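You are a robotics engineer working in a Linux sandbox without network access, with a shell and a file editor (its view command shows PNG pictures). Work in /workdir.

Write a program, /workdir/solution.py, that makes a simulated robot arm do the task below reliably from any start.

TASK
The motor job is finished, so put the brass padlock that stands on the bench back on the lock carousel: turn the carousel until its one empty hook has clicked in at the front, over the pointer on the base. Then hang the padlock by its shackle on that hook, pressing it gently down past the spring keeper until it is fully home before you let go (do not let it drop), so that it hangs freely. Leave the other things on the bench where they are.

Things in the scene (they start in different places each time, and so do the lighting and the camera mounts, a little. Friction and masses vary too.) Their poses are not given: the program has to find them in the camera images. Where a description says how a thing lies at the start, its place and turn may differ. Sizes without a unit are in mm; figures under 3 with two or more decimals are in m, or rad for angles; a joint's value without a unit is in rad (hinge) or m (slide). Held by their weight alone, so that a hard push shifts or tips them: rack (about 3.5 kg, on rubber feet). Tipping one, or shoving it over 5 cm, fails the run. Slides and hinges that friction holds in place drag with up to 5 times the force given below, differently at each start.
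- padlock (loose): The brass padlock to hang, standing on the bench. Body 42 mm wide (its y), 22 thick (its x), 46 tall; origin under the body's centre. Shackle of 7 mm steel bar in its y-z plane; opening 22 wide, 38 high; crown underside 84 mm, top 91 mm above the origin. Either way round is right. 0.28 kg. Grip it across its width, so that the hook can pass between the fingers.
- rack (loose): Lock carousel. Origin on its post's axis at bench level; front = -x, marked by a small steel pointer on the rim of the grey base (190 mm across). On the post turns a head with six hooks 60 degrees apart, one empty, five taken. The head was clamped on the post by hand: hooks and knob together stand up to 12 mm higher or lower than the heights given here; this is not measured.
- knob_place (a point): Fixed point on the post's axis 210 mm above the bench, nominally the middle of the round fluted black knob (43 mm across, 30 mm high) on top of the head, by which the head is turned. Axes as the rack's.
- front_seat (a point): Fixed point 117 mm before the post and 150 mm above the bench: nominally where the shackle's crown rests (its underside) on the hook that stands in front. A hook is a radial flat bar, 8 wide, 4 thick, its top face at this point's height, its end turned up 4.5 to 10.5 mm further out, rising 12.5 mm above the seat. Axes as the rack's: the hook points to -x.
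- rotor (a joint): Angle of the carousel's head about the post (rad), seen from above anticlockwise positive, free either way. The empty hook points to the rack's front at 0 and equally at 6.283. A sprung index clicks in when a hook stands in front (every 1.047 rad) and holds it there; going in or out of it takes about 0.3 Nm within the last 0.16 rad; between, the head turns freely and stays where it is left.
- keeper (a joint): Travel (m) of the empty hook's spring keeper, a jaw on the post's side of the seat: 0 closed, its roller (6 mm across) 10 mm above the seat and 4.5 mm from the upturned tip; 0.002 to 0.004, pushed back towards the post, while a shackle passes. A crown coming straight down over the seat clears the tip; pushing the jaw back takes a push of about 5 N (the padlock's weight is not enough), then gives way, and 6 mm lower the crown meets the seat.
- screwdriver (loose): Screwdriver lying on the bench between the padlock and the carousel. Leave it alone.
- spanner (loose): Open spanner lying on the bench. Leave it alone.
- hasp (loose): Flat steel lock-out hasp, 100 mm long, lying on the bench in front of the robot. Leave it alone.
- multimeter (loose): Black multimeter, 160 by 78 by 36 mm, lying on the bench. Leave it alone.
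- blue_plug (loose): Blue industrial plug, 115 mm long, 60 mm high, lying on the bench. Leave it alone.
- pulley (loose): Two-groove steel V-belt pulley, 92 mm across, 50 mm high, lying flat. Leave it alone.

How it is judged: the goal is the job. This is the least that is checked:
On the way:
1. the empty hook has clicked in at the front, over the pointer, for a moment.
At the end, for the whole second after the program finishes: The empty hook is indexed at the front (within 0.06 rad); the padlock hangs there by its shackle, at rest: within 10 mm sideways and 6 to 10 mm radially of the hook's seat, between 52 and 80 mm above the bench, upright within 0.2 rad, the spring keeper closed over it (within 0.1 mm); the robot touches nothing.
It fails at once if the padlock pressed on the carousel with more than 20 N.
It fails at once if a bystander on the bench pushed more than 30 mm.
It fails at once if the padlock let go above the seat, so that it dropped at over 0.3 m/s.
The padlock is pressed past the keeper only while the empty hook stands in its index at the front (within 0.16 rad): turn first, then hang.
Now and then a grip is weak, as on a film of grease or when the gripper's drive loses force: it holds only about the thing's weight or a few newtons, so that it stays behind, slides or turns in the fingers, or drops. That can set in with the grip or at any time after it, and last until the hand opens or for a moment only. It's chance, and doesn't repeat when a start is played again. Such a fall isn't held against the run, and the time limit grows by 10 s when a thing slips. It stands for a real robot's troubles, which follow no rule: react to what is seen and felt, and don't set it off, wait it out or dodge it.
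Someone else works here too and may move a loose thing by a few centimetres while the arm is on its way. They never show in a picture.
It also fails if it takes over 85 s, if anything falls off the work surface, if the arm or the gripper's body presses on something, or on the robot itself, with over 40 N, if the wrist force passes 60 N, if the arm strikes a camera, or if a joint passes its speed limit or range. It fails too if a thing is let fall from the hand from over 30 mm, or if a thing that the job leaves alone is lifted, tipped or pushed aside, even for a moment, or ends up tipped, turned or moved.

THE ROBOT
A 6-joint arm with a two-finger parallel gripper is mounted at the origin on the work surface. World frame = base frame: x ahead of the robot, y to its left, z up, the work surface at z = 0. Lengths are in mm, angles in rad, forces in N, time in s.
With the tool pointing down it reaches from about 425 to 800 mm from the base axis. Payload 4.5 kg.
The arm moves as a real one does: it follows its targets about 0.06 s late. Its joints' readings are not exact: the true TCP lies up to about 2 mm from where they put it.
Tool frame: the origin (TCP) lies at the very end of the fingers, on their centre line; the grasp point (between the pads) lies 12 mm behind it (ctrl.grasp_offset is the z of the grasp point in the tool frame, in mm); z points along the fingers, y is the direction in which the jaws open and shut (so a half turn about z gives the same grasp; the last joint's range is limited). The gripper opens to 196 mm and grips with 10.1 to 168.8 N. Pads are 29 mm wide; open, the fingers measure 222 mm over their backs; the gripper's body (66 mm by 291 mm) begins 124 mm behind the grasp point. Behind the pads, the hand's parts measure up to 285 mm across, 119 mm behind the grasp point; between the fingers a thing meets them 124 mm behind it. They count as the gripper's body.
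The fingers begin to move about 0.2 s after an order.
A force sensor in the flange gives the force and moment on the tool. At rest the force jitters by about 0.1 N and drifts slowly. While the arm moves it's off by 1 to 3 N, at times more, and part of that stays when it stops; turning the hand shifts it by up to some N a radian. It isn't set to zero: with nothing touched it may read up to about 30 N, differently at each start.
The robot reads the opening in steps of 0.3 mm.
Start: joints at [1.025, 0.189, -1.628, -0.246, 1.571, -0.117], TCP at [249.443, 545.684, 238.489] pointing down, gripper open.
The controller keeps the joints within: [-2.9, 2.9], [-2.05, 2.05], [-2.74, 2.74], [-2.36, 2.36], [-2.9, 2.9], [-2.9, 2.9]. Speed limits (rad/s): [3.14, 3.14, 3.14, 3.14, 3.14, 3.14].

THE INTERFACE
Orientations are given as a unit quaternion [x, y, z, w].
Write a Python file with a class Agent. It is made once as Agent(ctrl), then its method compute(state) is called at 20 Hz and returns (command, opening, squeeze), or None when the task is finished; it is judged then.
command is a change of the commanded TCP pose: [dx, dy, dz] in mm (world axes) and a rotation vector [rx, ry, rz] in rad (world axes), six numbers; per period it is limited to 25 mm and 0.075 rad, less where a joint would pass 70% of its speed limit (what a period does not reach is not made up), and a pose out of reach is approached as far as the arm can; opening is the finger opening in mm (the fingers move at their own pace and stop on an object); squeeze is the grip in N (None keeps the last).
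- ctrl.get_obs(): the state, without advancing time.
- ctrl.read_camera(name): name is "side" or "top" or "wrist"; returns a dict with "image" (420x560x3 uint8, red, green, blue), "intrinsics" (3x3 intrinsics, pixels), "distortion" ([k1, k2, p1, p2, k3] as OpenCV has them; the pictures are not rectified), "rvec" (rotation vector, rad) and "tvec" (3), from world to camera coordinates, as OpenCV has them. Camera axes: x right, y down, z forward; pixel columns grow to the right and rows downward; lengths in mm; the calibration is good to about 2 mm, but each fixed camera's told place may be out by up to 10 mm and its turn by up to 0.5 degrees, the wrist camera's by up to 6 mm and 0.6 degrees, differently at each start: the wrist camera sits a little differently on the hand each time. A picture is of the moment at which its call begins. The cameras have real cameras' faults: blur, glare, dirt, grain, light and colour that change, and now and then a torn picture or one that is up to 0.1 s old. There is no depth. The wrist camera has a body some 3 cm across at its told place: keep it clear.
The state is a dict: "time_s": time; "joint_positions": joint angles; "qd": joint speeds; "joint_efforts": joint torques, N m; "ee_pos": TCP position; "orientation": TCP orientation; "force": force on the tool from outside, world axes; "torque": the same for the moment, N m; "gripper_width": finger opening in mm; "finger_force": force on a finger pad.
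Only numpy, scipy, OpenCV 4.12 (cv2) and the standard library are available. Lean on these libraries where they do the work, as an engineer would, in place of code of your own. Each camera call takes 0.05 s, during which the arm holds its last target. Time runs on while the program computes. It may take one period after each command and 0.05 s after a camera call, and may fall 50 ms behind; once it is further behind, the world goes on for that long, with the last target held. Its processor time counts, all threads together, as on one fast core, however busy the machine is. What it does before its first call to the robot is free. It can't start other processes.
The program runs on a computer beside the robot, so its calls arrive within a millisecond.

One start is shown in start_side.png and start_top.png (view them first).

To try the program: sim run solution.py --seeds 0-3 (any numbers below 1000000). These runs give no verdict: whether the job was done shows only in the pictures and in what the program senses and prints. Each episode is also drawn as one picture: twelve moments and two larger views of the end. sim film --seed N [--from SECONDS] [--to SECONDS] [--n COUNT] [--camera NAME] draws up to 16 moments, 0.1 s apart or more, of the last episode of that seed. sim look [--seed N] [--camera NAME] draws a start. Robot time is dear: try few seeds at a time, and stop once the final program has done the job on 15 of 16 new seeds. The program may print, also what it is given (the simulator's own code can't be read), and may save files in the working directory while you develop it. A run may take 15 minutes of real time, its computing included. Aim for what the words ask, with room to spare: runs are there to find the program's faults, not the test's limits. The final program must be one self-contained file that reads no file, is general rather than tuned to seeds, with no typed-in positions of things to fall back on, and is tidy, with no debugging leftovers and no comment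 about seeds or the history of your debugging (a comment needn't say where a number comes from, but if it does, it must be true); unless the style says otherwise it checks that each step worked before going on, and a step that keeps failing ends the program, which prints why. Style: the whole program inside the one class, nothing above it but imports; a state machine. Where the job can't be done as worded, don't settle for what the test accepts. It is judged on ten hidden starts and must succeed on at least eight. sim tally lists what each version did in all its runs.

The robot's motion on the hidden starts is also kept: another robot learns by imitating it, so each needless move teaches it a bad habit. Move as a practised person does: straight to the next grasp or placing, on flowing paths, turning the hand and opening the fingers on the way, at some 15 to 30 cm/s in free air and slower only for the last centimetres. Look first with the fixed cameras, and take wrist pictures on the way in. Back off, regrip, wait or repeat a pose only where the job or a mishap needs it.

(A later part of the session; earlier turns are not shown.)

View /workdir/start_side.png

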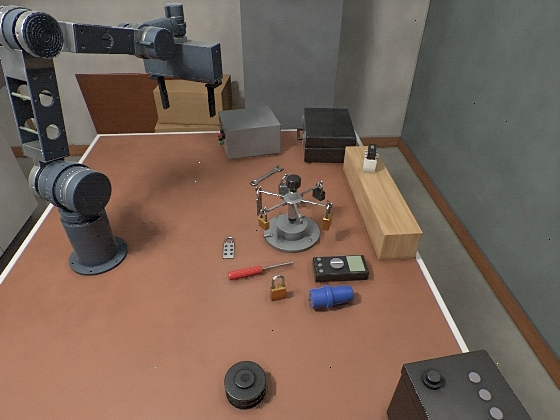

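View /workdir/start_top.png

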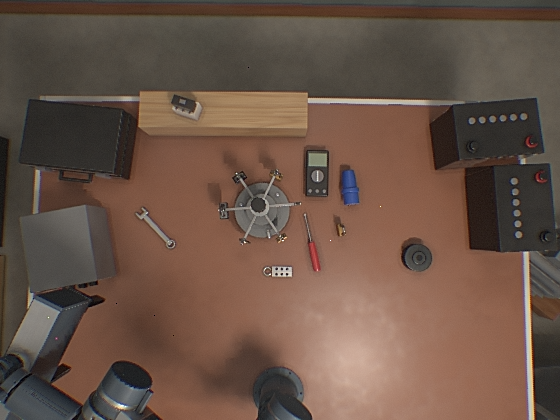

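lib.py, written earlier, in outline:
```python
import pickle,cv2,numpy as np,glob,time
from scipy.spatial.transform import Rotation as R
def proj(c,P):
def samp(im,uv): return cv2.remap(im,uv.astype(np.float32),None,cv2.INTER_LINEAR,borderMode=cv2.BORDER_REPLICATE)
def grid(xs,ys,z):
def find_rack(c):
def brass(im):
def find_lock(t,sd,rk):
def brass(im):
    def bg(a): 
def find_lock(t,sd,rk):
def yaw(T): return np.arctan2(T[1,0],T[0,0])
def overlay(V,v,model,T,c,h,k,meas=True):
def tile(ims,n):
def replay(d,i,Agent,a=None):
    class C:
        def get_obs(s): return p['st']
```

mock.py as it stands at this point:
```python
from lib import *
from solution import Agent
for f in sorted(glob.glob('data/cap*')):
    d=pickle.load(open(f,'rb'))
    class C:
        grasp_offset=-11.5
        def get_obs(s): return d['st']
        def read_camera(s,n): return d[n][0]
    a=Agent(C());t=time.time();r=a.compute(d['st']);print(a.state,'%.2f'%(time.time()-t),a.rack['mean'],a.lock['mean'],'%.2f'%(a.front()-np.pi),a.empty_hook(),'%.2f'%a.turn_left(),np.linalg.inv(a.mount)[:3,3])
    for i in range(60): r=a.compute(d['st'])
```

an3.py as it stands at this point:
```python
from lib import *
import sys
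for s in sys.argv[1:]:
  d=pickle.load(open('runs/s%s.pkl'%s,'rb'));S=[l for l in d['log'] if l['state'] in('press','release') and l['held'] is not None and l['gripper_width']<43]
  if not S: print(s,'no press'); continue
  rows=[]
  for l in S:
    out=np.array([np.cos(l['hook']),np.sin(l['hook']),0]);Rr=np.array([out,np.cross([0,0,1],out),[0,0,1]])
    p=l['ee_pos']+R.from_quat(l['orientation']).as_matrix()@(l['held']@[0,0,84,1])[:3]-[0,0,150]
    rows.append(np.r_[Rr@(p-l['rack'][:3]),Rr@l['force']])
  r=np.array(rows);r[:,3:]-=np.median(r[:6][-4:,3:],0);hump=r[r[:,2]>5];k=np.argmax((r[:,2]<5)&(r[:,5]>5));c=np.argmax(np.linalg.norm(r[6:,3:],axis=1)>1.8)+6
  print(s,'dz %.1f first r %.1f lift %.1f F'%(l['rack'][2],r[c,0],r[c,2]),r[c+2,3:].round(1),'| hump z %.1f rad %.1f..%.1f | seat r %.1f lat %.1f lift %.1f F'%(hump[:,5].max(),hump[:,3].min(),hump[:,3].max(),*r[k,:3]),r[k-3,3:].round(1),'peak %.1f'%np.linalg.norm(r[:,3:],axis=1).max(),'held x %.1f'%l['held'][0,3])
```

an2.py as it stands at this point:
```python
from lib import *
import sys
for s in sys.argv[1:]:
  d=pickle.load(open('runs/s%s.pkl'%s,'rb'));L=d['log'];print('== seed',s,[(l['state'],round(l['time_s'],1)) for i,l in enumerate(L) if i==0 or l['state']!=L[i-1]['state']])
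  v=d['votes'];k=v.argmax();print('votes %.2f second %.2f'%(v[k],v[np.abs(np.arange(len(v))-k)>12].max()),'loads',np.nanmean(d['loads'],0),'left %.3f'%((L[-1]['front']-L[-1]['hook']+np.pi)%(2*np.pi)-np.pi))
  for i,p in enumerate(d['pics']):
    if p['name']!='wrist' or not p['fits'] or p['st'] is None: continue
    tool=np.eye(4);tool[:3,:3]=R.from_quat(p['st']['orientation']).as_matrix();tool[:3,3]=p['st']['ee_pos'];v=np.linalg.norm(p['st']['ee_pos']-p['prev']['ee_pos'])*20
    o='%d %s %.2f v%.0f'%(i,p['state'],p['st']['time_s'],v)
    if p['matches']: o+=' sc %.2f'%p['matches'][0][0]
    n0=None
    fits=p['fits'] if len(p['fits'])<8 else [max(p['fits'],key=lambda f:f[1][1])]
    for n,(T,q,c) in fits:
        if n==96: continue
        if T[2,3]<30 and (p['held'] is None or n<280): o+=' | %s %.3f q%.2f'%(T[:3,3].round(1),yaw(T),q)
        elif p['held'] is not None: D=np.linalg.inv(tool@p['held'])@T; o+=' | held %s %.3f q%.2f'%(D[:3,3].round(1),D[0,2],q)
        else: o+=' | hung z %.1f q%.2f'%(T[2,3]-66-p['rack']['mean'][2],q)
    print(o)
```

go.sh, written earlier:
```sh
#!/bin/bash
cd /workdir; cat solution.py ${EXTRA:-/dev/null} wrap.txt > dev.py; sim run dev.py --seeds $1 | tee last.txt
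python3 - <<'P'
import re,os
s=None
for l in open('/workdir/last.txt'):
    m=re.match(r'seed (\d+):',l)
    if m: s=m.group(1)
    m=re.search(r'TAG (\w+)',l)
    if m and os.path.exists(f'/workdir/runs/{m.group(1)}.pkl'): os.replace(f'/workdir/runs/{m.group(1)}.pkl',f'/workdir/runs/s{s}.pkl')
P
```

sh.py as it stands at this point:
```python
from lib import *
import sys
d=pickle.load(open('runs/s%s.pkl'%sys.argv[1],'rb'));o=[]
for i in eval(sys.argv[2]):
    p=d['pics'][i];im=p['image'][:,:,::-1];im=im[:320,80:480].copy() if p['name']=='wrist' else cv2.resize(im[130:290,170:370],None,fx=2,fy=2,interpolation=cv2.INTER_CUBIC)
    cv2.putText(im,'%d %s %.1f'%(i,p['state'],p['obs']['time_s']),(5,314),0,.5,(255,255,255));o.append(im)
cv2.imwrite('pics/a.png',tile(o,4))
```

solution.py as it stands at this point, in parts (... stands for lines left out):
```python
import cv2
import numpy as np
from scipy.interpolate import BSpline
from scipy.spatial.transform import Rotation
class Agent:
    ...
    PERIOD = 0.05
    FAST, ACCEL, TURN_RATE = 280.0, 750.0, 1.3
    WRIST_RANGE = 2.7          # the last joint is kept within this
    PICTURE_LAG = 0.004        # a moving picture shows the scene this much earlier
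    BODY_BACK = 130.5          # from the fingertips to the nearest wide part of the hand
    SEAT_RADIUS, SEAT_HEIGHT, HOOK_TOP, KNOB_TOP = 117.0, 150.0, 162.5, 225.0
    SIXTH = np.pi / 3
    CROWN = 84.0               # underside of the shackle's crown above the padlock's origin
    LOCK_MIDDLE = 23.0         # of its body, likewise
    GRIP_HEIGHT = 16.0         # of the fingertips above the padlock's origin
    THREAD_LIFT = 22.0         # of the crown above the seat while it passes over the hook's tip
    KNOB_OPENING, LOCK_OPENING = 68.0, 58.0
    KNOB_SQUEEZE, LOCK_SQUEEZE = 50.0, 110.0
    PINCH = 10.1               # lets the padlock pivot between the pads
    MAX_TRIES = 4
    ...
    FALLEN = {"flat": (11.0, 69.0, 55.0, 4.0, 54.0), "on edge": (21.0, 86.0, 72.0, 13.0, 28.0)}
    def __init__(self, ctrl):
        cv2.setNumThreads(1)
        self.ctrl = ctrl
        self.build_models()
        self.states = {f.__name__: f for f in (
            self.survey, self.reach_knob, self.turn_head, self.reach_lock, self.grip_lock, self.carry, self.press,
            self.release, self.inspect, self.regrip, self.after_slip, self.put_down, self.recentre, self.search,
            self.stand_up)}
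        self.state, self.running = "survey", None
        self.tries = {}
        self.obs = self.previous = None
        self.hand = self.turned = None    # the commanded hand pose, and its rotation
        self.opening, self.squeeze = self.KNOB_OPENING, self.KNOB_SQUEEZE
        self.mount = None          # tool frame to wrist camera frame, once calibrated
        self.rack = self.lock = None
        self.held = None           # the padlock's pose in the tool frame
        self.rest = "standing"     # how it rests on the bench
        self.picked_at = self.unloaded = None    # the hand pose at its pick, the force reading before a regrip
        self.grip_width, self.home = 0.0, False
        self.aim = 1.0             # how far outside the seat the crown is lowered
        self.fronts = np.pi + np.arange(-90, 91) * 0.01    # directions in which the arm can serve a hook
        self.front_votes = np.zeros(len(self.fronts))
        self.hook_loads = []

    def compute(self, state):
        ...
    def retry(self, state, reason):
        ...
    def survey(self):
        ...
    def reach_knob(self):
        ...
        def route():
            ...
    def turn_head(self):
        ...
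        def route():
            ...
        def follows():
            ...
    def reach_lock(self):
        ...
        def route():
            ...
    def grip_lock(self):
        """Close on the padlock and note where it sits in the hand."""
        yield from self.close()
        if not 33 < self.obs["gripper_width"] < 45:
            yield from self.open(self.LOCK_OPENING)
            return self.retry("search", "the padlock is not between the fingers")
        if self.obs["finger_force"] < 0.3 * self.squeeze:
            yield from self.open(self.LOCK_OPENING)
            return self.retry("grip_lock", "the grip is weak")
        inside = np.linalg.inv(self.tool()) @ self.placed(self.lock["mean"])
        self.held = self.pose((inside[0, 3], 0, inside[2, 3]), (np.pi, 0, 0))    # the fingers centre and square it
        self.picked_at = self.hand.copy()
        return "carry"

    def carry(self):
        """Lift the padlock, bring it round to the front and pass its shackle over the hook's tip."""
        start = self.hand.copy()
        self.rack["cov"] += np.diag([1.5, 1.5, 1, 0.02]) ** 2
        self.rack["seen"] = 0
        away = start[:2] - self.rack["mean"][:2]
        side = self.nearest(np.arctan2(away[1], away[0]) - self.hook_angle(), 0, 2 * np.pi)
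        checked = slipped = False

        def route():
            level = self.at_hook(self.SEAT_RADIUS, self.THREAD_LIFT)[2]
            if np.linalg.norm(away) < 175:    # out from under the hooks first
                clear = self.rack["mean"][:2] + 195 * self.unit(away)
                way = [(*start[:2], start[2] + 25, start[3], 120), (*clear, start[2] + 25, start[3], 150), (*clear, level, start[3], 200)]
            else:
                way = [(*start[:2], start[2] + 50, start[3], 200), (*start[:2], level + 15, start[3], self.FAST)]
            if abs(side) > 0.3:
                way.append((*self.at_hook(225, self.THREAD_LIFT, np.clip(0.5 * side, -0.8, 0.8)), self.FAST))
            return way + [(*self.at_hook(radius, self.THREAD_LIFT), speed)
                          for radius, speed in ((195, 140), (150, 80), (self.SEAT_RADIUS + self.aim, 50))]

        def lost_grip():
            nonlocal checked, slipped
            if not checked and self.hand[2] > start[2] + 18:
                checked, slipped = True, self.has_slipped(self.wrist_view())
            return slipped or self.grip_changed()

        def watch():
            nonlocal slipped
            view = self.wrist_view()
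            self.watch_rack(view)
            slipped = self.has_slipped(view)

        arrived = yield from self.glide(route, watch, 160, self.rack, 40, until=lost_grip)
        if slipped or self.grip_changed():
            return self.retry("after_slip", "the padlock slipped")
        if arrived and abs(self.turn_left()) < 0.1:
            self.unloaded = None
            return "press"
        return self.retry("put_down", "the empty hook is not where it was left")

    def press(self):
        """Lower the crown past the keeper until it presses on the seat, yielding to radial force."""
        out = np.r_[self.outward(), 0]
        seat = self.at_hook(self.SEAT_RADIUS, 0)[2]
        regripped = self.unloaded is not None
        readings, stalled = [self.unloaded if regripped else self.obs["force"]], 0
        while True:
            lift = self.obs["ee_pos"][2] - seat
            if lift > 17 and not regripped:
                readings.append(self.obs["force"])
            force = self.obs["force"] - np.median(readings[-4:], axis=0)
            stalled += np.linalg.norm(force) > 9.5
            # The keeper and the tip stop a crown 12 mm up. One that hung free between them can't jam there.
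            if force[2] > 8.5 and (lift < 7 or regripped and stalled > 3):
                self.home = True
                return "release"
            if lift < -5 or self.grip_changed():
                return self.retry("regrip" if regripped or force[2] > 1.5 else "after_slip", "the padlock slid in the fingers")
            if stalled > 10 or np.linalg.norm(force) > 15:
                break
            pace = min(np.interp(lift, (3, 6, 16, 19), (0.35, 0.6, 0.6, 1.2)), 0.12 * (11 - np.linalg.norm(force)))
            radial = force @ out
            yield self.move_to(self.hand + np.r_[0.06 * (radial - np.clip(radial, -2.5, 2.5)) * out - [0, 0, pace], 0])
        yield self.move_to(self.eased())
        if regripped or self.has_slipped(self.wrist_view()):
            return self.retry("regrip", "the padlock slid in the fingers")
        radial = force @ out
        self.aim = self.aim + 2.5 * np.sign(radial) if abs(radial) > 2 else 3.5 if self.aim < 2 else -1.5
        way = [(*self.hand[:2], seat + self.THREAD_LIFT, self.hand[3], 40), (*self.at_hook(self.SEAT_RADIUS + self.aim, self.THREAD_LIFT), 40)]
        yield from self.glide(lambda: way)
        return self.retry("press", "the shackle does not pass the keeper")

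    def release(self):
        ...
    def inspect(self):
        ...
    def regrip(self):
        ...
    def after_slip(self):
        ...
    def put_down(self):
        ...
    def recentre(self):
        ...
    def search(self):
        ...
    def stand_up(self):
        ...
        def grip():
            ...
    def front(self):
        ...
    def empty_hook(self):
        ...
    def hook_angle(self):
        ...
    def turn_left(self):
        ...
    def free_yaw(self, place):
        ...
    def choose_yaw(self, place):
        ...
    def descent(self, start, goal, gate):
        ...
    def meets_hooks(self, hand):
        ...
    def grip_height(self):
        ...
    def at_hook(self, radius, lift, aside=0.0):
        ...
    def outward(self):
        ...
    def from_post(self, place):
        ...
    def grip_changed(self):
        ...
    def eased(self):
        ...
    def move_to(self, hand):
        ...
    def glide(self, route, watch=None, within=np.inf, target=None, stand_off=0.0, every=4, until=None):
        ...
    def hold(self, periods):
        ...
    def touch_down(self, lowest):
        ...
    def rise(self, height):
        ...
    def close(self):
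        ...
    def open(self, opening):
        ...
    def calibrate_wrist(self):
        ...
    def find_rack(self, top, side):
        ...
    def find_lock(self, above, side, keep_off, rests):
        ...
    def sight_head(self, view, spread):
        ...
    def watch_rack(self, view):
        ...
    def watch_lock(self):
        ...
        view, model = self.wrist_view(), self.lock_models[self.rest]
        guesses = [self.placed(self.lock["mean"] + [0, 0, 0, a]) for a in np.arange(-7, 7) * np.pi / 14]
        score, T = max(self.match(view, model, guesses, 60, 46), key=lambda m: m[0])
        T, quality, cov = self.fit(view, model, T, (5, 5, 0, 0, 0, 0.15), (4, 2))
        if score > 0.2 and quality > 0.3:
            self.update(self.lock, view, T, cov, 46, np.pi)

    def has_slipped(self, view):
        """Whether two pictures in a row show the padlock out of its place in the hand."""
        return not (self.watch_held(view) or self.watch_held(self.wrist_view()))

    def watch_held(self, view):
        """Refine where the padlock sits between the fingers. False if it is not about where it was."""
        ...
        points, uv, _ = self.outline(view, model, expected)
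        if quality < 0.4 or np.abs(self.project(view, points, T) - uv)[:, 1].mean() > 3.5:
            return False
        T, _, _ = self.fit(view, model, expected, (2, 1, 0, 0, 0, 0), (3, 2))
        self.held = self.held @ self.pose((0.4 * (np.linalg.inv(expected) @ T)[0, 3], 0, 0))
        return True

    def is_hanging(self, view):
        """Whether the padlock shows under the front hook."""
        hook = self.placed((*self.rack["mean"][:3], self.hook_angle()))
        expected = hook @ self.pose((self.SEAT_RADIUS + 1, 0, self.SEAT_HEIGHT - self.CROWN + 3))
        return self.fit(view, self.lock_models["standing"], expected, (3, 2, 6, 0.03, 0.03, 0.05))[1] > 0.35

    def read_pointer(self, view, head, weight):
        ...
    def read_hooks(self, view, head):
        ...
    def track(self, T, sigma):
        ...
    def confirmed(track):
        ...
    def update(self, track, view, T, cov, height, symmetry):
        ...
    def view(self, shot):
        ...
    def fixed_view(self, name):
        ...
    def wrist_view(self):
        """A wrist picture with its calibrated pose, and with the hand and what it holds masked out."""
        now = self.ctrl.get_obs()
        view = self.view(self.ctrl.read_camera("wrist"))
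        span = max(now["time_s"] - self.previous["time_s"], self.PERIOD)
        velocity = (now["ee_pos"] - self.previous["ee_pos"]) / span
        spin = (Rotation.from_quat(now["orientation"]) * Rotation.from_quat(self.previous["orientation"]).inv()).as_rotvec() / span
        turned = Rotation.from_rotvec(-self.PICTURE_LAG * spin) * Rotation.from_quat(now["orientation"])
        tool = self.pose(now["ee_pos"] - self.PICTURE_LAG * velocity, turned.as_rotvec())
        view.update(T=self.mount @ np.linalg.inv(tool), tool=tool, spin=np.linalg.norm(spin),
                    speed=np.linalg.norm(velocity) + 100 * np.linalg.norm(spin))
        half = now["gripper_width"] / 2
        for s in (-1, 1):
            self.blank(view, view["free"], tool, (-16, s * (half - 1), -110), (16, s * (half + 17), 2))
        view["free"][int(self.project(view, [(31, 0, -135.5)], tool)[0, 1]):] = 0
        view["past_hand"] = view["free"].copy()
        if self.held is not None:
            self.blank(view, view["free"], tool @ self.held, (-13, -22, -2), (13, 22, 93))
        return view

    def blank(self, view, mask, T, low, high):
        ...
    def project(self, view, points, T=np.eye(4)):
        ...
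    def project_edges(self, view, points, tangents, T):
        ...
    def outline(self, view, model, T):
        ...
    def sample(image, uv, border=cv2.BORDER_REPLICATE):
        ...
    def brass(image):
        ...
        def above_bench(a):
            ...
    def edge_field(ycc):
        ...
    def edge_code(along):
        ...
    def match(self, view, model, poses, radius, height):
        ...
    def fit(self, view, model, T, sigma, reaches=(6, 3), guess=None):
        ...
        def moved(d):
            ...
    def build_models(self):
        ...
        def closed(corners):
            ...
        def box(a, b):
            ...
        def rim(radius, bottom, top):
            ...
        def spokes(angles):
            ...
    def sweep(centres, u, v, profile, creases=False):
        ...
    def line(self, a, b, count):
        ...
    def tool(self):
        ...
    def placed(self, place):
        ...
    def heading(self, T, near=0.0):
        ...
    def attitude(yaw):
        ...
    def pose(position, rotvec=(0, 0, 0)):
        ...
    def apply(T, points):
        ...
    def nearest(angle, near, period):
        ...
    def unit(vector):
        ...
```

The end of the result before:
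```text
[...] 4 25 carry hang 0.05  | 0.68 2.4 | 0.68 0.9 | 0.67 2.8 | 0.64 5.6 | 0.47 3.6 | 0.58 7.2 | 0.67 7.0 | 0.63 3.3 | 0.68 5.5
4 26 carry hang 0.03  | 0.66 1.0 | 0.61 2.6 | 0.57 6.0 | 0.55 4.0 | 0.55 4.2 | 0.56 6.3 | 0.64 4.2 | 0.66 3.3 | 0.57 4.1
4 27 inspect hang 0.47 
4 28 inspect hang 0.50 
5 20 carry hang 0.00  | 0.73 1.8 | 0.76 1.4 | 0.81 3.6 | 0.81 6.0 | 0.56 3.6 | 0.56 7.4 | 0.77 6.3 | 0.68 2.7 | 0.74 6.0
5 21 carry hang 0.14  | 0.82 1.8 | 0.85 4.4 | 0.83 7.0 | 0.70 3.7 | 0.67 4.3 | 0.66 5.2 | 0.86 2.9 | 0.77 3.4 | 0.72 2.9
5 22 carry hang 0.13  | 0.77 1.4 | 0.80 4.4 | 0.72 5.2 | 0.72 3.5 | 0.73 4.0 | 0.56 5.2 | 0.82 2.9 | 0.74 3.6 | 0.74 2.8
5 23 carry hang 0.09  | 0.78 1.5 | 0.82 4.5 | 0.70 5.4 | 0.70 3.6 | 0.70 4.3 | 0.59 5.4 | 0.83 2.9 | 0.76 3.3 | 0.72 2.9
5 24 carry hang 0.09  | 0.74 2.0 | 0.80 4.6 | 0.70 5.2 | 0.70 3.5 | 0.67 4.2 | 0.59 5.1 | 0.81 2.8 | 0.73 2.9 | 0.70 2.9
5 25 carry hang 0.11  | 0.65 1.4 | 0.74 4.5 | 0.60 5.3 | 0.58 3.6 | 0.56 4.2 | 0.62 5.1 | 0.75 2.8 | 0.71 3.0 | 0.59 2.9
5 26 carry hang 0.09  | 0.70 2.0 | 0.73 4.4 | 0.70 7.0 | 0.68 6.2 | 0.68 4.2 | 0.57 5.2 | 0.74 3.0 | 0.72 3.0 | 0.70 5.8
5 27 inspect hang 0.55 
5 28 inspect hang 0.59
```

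```bash
cd /workdir; cat > t11.py <<'E'
from lib import *
from solution import Agent
import sys
for s in sys.argv[1:]:
  d=pickle.load(open('runs/s%s.pkl'%s,'rb'));P=d['pics'];ref=None
  for i,p in enumerate(P):
    if p['name']!='wrist' or p['state'] not in('carry',): continue
    a=replay(d,i,Agent);v=a.wrist_view();F=a.edge_field(v['ycc'])
    if ref is None:
        uv=a.project(v,[(13,-19,25),(13,19,25),(-11,-19,46),(-11,19,46),(0,0,86)],v['tool']@a.held);lo=uv.min(0).astype(int);hi=uv.max(0).astype(int)
        hi[1]=min(hi[1],int(v['past_hand'][:,280].sum())-3);ref=F[lo[1]:hi[1],lo[0]:hi[0]];print(lo,hi);continue
    o=''
    for k in (0,3,8,14):
        M=np.float32([[1-k*.01,0,280*k*.01],[0,1-k*.02,260*k*.02-k]]);G=cv2.warpAffine(F,M,(560,420))
        m=cv2.matchTemplate(G[lo[1]-12:hi[1]+12,lo[0]-2:hi[0]+2],ref,cv2.TM_CCOEFF_NORMED).max(1)
        o+=' | %d %.2f %.2f'%(m.argmax()-12,m.max(),m[11:14].max())
    print(s,i,o)
E
python3 t11.py 1 2 3 4 5
```

```text
[240 232] [302 286]
1 24  | 0 0.98 0.98 | -3 0.92 0.73 | -9 0.65 0.27 | -12 0.45 -0.06
1 25  | 0 0.97 0.97 | -3 0.91 0.72 | -9 0.64 0.27 | -12 0.45 -0.06
1 26  | 0 0.93 0.93 | -3 0.87 0.70 | -9 0.63 0.27 | -12 0.45 -0.06
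1 27  | 0 0.79 0.79 | -3 0.74 0.58 | -10 0.55 0.24 | -12 0.38 -0.03
[249 235] [311 289]
2 21  | -3 0.67 0.57 | -6 0.59 0.41 | -9 0.46 0.06 | -12 0.17 -0.11
2 23  | -3 0.65 0.57 | -6 0.58 0.42 | -9 0.47 0.10 | -12 0.17 -0.08
2 24  | -3 0.66 0.58 | -6 0.58 0.44 | -9 0.48 0.12 | -12 0.20 -0.08
2 25  | -3 0.58 0.52 | -6 0.51 0.40 | -9 0.42 0.08 | -12 0.17 -0.08
2 26  | -3 0.49 0.45 | -6 0.48 0.38 | -9 0.42 0.09 | -12 0.13 -0.13
[246 230] [309 279]
3 22  | 0 0.87 0.87 | -3 0.79 0.72 | -6 0.57 0.33 | -11 0.37 -0.08
3 23  | 0 0.90 0.90 | -3 0.82 0.74 | -6 0.60 0.34 | -11 0.38 -0.08
3 24  | 0 0.89 0.89 | -3 0.81 0.75 | -6 0.60 0.33 | -11 0.38 -0.08
3 25  | 0 0.89 0.89 | -3 0.82 0.75 | -6 0.60 0.33 | -11 0.39 -0.07
3 26  | 0 0.77 0.77 | -3 0.70 0.64 | -9 0.52 0.29 | -12 0.35 -0.09
3 27  | 0 0.58 0.58 | -3 0.56 0.49 | -9 0.44 0.22 | -12 0.29 -0.08
[247 224] [309 266]
4 21  | 0 0.84 0.84 | -2 0.81 0.78 | -5 0.58 0.32 | -8 0.32 -0.05
4 22  | 0 0.86 0.86 | -2 0.83 0.80 | -5 0.60 0.32 | -8 0.33 -0.04
4 23  | 0 0.86 0.86 | -2 0.82 0.79 | -5 0.59 0.31 | -8 0.32 -0.06
4 24  | 0 0.86 0.86 | -2 0.82 0.79 | -5 0.59 0.31 | -9 0.31 -0.06
4 25  | 0 0.83 0.83 | -2 0.78 0.76 | -5 0.56 0.31 | -9 0.30 -0.05
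4 26  | 0 0.63 0.63 | -2 0.61 0.57 | -6 0.45 0.21 | -9 0.21 -0.04
[249 220] [311 260]
5 21  | 0 0.79 0.79 | -2 0.75 0.72 | -5 0.54 0.29 | -8 0.23 -0.02
5 22  | 0 0.78 0.78 | -2 0.75 0.72 | -5 0.55 0.28 | -9 0.24 -0.03
5 23  | 0 0.78 0.78 | -2 0.76 0.71 | -5 0.56 0.25 | -9 0.25 -0.05
5 24  | 0 0.77 0.77 | -2 0.75 0.71 | -5 0.54 0.25 | -10 0.25 -0.06
5 25  | 0 0.76 0.76 | -2 0.73 0.69 | -5 0.52 0.24 | -11 0.23 -0.05
5 26  | 0 0.52 0.52 | -2 0.51 0.49 | -5 0.38 0.16 | -8 0.15 -0.07
```

```bash
cd /workdir; cat > edl.py <<'E'
s=open('solution.py').read()
def rep(a,b,n=1):
    global s
    assert s.count(a)>=1,a
    s=s.replace(a,b)
def between(a,b,new):
    global s
    i=s.index(a); j=s.index(b,i); s=s[:i]+new+s[j:]
def save(): open('solution.py','w').write(s)
E
cat > ed.py <<'E'
from edl import *
between('    def has_slipped(','    def is_hanging(','''    def note_grip(self):
        """Refine where the padlock sits between the fingers, and keep its picture to compare later ones with."""
        view = self.wrist_view()
        view["free"] = view["past_hand"]
        expected = view["tool"] @ self.held
        T, quality, _ = self.fit(view, self.lock_models["standing"], expected, (2, 1, 0, 0, 0, 0), (4, 2))
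        if quality > 0.4:
            self.held = self.held @ self.pose((0.6 * (np.linalg.inv(expected) @ T)[0, 3], 0, 0))
        uv = self.project(view, [(13, -19, 25), (13, 19, 25), (-11, -19, 46), (-11, 19, 46), (0, 0, 86)], expected)
        (left, top), (right, bottom) = uv.min(axis=0).astype(int), uv.max(axis=0).astype(int)
        bottom = min(bottom, view["hand_row"] - 3)
        self.grip_picture = (np.s_[top - 12:bottom + 12, left - 2:right + 2], self.edge_field(view["ycc"])[top:bottom, left:right])

    def has_slipped(self, view):
        """Whether two pictures in a row show the padlock out of its place in the hand."""
        def in_place(view):
            window, picture = self.grip_picture
            likeness = cv2.matchTemplate(self.edge_field(view["ycc"][window]), picture, cv2.TM_CCOEFF_NORMED).max(axis=1)
            return likeness.max() > 0.3 and abs(np.argmax(likeness) - 12) <= (2 if likeness.max() > 0.75 else 3)

        return not (in_place(view) or in_place(self.wrist_view()))

''')
rep('''        view["free"][int(self.project(view, [(31, 0, -135.5)], tool)[0, 1]):] = 0
''','''        view["hand_row"] = int(self.project(view, [(30, 0, -135.5)], tool)[0, 1])
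        view["free"][view["hand_row"]:] = 0
''')
rep('''        self.picked_at = self.hand.copy()
''','''        self.picked_at = self.hand.copy()
        self.note_grip()
''')
rep("        self.grip_width, self.home = 0.0, False\n","        self.grip_width, self.grip_picture, self.home = 0.0, None, False\n")
between('        def lost_grip():','    def press(self)','''        def in_trouble():
            nonlocal checked, slipped, bumped, free
            if not checked and self.hand[2] > start[2] + 18:
                checked, slipped = True, self.has_slipped(self.wrist_view())
            if self.from_post(self.obs["ee_pos"]) > 140 or self.hand[2] < start[2] + 50:
                free = self.obs["force"]
            bumped = np.linalg.norm(self.obs["force"] - free) > 7
            return slipped or bumped or self.grip_changed()

        def watch():
            nonlocal slipped
            view = self.wrist_view()
            self.watch_rack(view)
            slipped = self.has_slipped(view)

        arrived = yield from self.glide(route, watch, 160, self.rack, 40, until=in_trouble)
        if bumped:
            yield self.move_to(np.r_[self.obs["ee_pos"][:2] + 5 * self.outward(), self.hand[2:]])
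            return self.retry("put_down", "the shackle ran into the hook")
        if slipped or self.grip_changed():
            return self.retry("after_slip", "the padlock slipped")
        if arrived and abs(self.turn_left()) < 0.1:
            self.unloaded = None
            return "press"
        return self.retry("put_down", "the empty hook is not where it was left")

''')
rep("        checked = slipped = False\n",'        checked = slipped = bumped = False\n        free = self.obs["force"]\n')
rep("((195, 140), (150, 80), (self.SEAT_RADIUS + self.aim, 50))","((195, 140), (150, 70), (self.SEAT_RADIUS + self.aim, 45))")
save()
E
python3 ed.py; python3 mock.py | tail -1; ./go.sh 135; ./go.sh 100; python3 an3.py 100 135;  python3 an2.py 100 135
```

```text
reach_knob 0.37 [580.899 152.969   0.      0.375] [ 553.419 -341.678    0.       2.618] -0.13 5 -2.60 [  73.038    0.015 -248.84 ]
seed 135: ran (19.17 s, 0.28 s of it while the program computed)
  peaks (forces smoothed over 0.04 s; joint_speed as a share of its limit): {'wrist_N': 11.88, 'joint_speed': 0.43}
  printed:
    15.5 s: the padlock slid in the fingers, trying again.
    TAG 45010bea done
seed 135 drawn, picture: /workdir/pics/film_16_135.png
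1 run
seed 100: ran (20.61 s, 0.16 s of it while the program computed)
  peaks (forces smoothed over 0.04 s; joint_speed as a share of its limit): {'wrist_N': 23.25, 'joint_speed': 0.53}
  printed:
    15.8 s: the shackle does not pass the keeper, trying again.
    17.7 s: the shackle does not pass the keeper, trying again.
    18.6 s: the shackle does not pass the keeper, trying again.
    Giving up: the shackle does not pass the keeper.
    TAG c50a0e9e failed
seed 100 drawn, picture: /workdir/pics/film_17_100.png
1 run
100 dz 2.0 first r 118.1 lift 18.4 F [ 1.3 -1.  -8. ] | hump z 13.0 rad -8.1..12.6 | seat r 119.9 lat -0.4 lift 22.5 F [  0.4  -1.7 -14.7] peak 16.3 held x -0.5
135 dz -6.3 first r 117.5 lift 9.8 F [0.3 0.5 3. ] | hump z 13.9 rad -1.9..3.4 | seat r 117.4 lat -0.0 lift 2.3 F [0.4 1.3 1.4] peak 14.4 held x 0.0
== seed 100 [('reach_knob', 0.0), ('turn_head', 4.5), ('reach_lock', 7.4), ('grip_lock', 9.9), ('carry', 10.3), ('press', 14.3), ('failed', 19.3)]
votes 2.53 second -0.29 loads [0.057 0.185 0.186 0.159 0.187 0.176] left 0.014
3 reach_knob 2.36 v240 sc 0.42 | [619.1  72.4  -1. ] 0.160 q0.36
4 reach_knob 2.61 v199 sc 0.44 | [616.2  76.3  -3.2] 0.166 q0.40
5 reach_knob 2.86 v173 sc 0.48 | [620.4  71.1  -3.5] 0.165 q0.50
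6 reach_knob 3.11 v144 sc 0.42 | [615.1  77.5  -0.7] 0.165 q0.53
7 reach_knob 3.36 v115 sc 0.43 | [615.3  77.6  -0.1] 0.166 q0.57
8 reach_knob 3.61 v105 sc 0.41 | [615.4  77.4   0.8] 0.166 q0.53
9 turn_head 5.06 v5 sc 0.27 | [615.1  75.9   2.4] -0.388 q0.51
10 turn_head 5.71 v2 sc 0.41 | [615.9  73.7   2.7] 0.393 q0.53
11 turn_head 6.36 v1 sc 0.42 | [616.5  74.8   2.8] 1.174 q0.52
12 turn_head 7.36 v2 sc 0.27 | [616.9  74.9   2.5] 1.814 q0.49
13 reach_lock 8.41 v271 sc 0.54 | [ 491.9 -110.     0. ] 1.878 q0.46
14 reach_lock 8.66 v232 sc 0.35 | [ 488.2 -112.1    0. ] 1.836 q0.48
15 reach_lock 8.91 v217 sc 0.33 | [ 488.7 -112.     0. ] 1.871 q0.49
16 reach_lock 9.16 v185 sc 0.33 | [ 486.3 -110.1    0. ] 1.868 q0.42
17 reach_lock 9.41 v154 sc 0.39 | [ 488.4 -112.5    0. ] 1.836 q0.50
18 grip_lock 10.31 v1 | held [-0.5  0.2  0. ] -0.000 q0.53
20 carry 12.61 v234 sc 0.40 | held [188.4  83.1 -86.7] -0.001 q0.27
21 carry 12.86 v267 sc 0.33 | held [188.   50.8 -87. ] -0.000 q0.24
22 carry 13.11 v157 sc 0.34 | held [186.3  17.7 -89.6] -0.000 q0.24
23 carry 13.36 v111 sc 0.33 | held [169.9   1.9 -84.3] 0.001 q0.49
24 carry 13.61 v79 sc 0.45 | held [153.2   0.9 -86.5] 0.002 q0.46
25 carry 13.86 v70 sc 0.48 | held [137.9   0.2 -85.9] 0.002 q0.47
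== seed 135 [('reach_knob', 0.0), ('turn_head', 4.7), ('reach_lock', 6.8), ('grip_lock', 9.6), ('carry', 10.0), ('press', 12.9), ('regrip', 15.5), ('press', 16.5), ('release', 16.9), ('inspect', 17.8), ('done', 17.8)]
votes 1.50 second -0.01 loads [0.189 0.199 0.141 0.128 0.115 0.173] left 0.001
3 reach_knob 2.58 v240 sc 0.38 | [605.5  17.9  -4.9] 0.941 q0.41
4 reach_knob 2.83 v207 sc 0.42 | [604.9  18.2  -3.4] 0.937 q0.45
5 reach_knob 3.08 v185 sc 0.42 | [605.4  16.8  -6.1] 0.939 q0.44
6 reach_knob 3.33 v145 sc 0.42 | [605.4  16.2  -7.7] 0.938 q0.48
7 reach_knob 3.58 v126 sc 0.46 | [605.6  15.5  -8.7] 0.941 q0.54
8 reach_knob 3.83 v110 sc 0.46 | [605.5  15.5  -8.6] 0.940 q0.52
9 turn_head 5.33 v0 sc 0.35 | [605.3  16.2  -9.5] 0.444 q0.58
10 turn_head 5.97 v0 sc 0.47 | [605.2  17.3 -10.6] 0.710 q0.55
11 turn_head 6.83 v0 sc 0.29 | [605.9  17.2 -10.7] -0.742 q0.57
12 reach_lock 7.88 v272 sc 0.31 | [ 593.5 -231.2    0. ] -0.021 q0.42
13 reach_lock 8.12 v232 sc 0.31 | [ 592.9 -232.3    0. ] 0.037 q0.45
14 reach_lock 8.38 v222 sc 0.32 | [ 592.9 -237.     0. ] 0.032 q0.44
15 reach_lock 8.62 v195 sc 0.42 | [ 593.2 -235.9    0. ] 0.052 q0.51
16 reach_lock 8.88 v165 sc 0.48 | [ 593. -236.    0.] 0.044 q0.58
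17 reach_lock 9.12 v136 sc 0.48 | [ 593.2 -236.3    0. ] 0.062 q0.57
18 grip_lock 10.03 v0 | held [-0.1  0.3 -0. ] 0.000 q0.60
20 carry 11.32 v245 sc 0.36 | held [184.6  97.9 -90.2] 0.001 q0.36
21 carry 11.57 v199 sc 0.35 | held [192.2  51.2 -91.7] 0.003 q0.38
22 carry 11.82 v159 sc 0.44 | held [188.2  14.4 -89.7] 0.002 q0.44
23 carry 12.07 v112 sc 0.46 | held [169.2  -2.8 -89. ] 0.001 q0.53
24 carry 12.32 v83 sc 0.54 | held [151.4  -2.8 -93. ] 0.001 q0.46
25 inspect 17.82 v40 sc 0.49 | [606.2  17.1  -7.1] -0.755 q0.57 | hung z -10.5 q0.53
```

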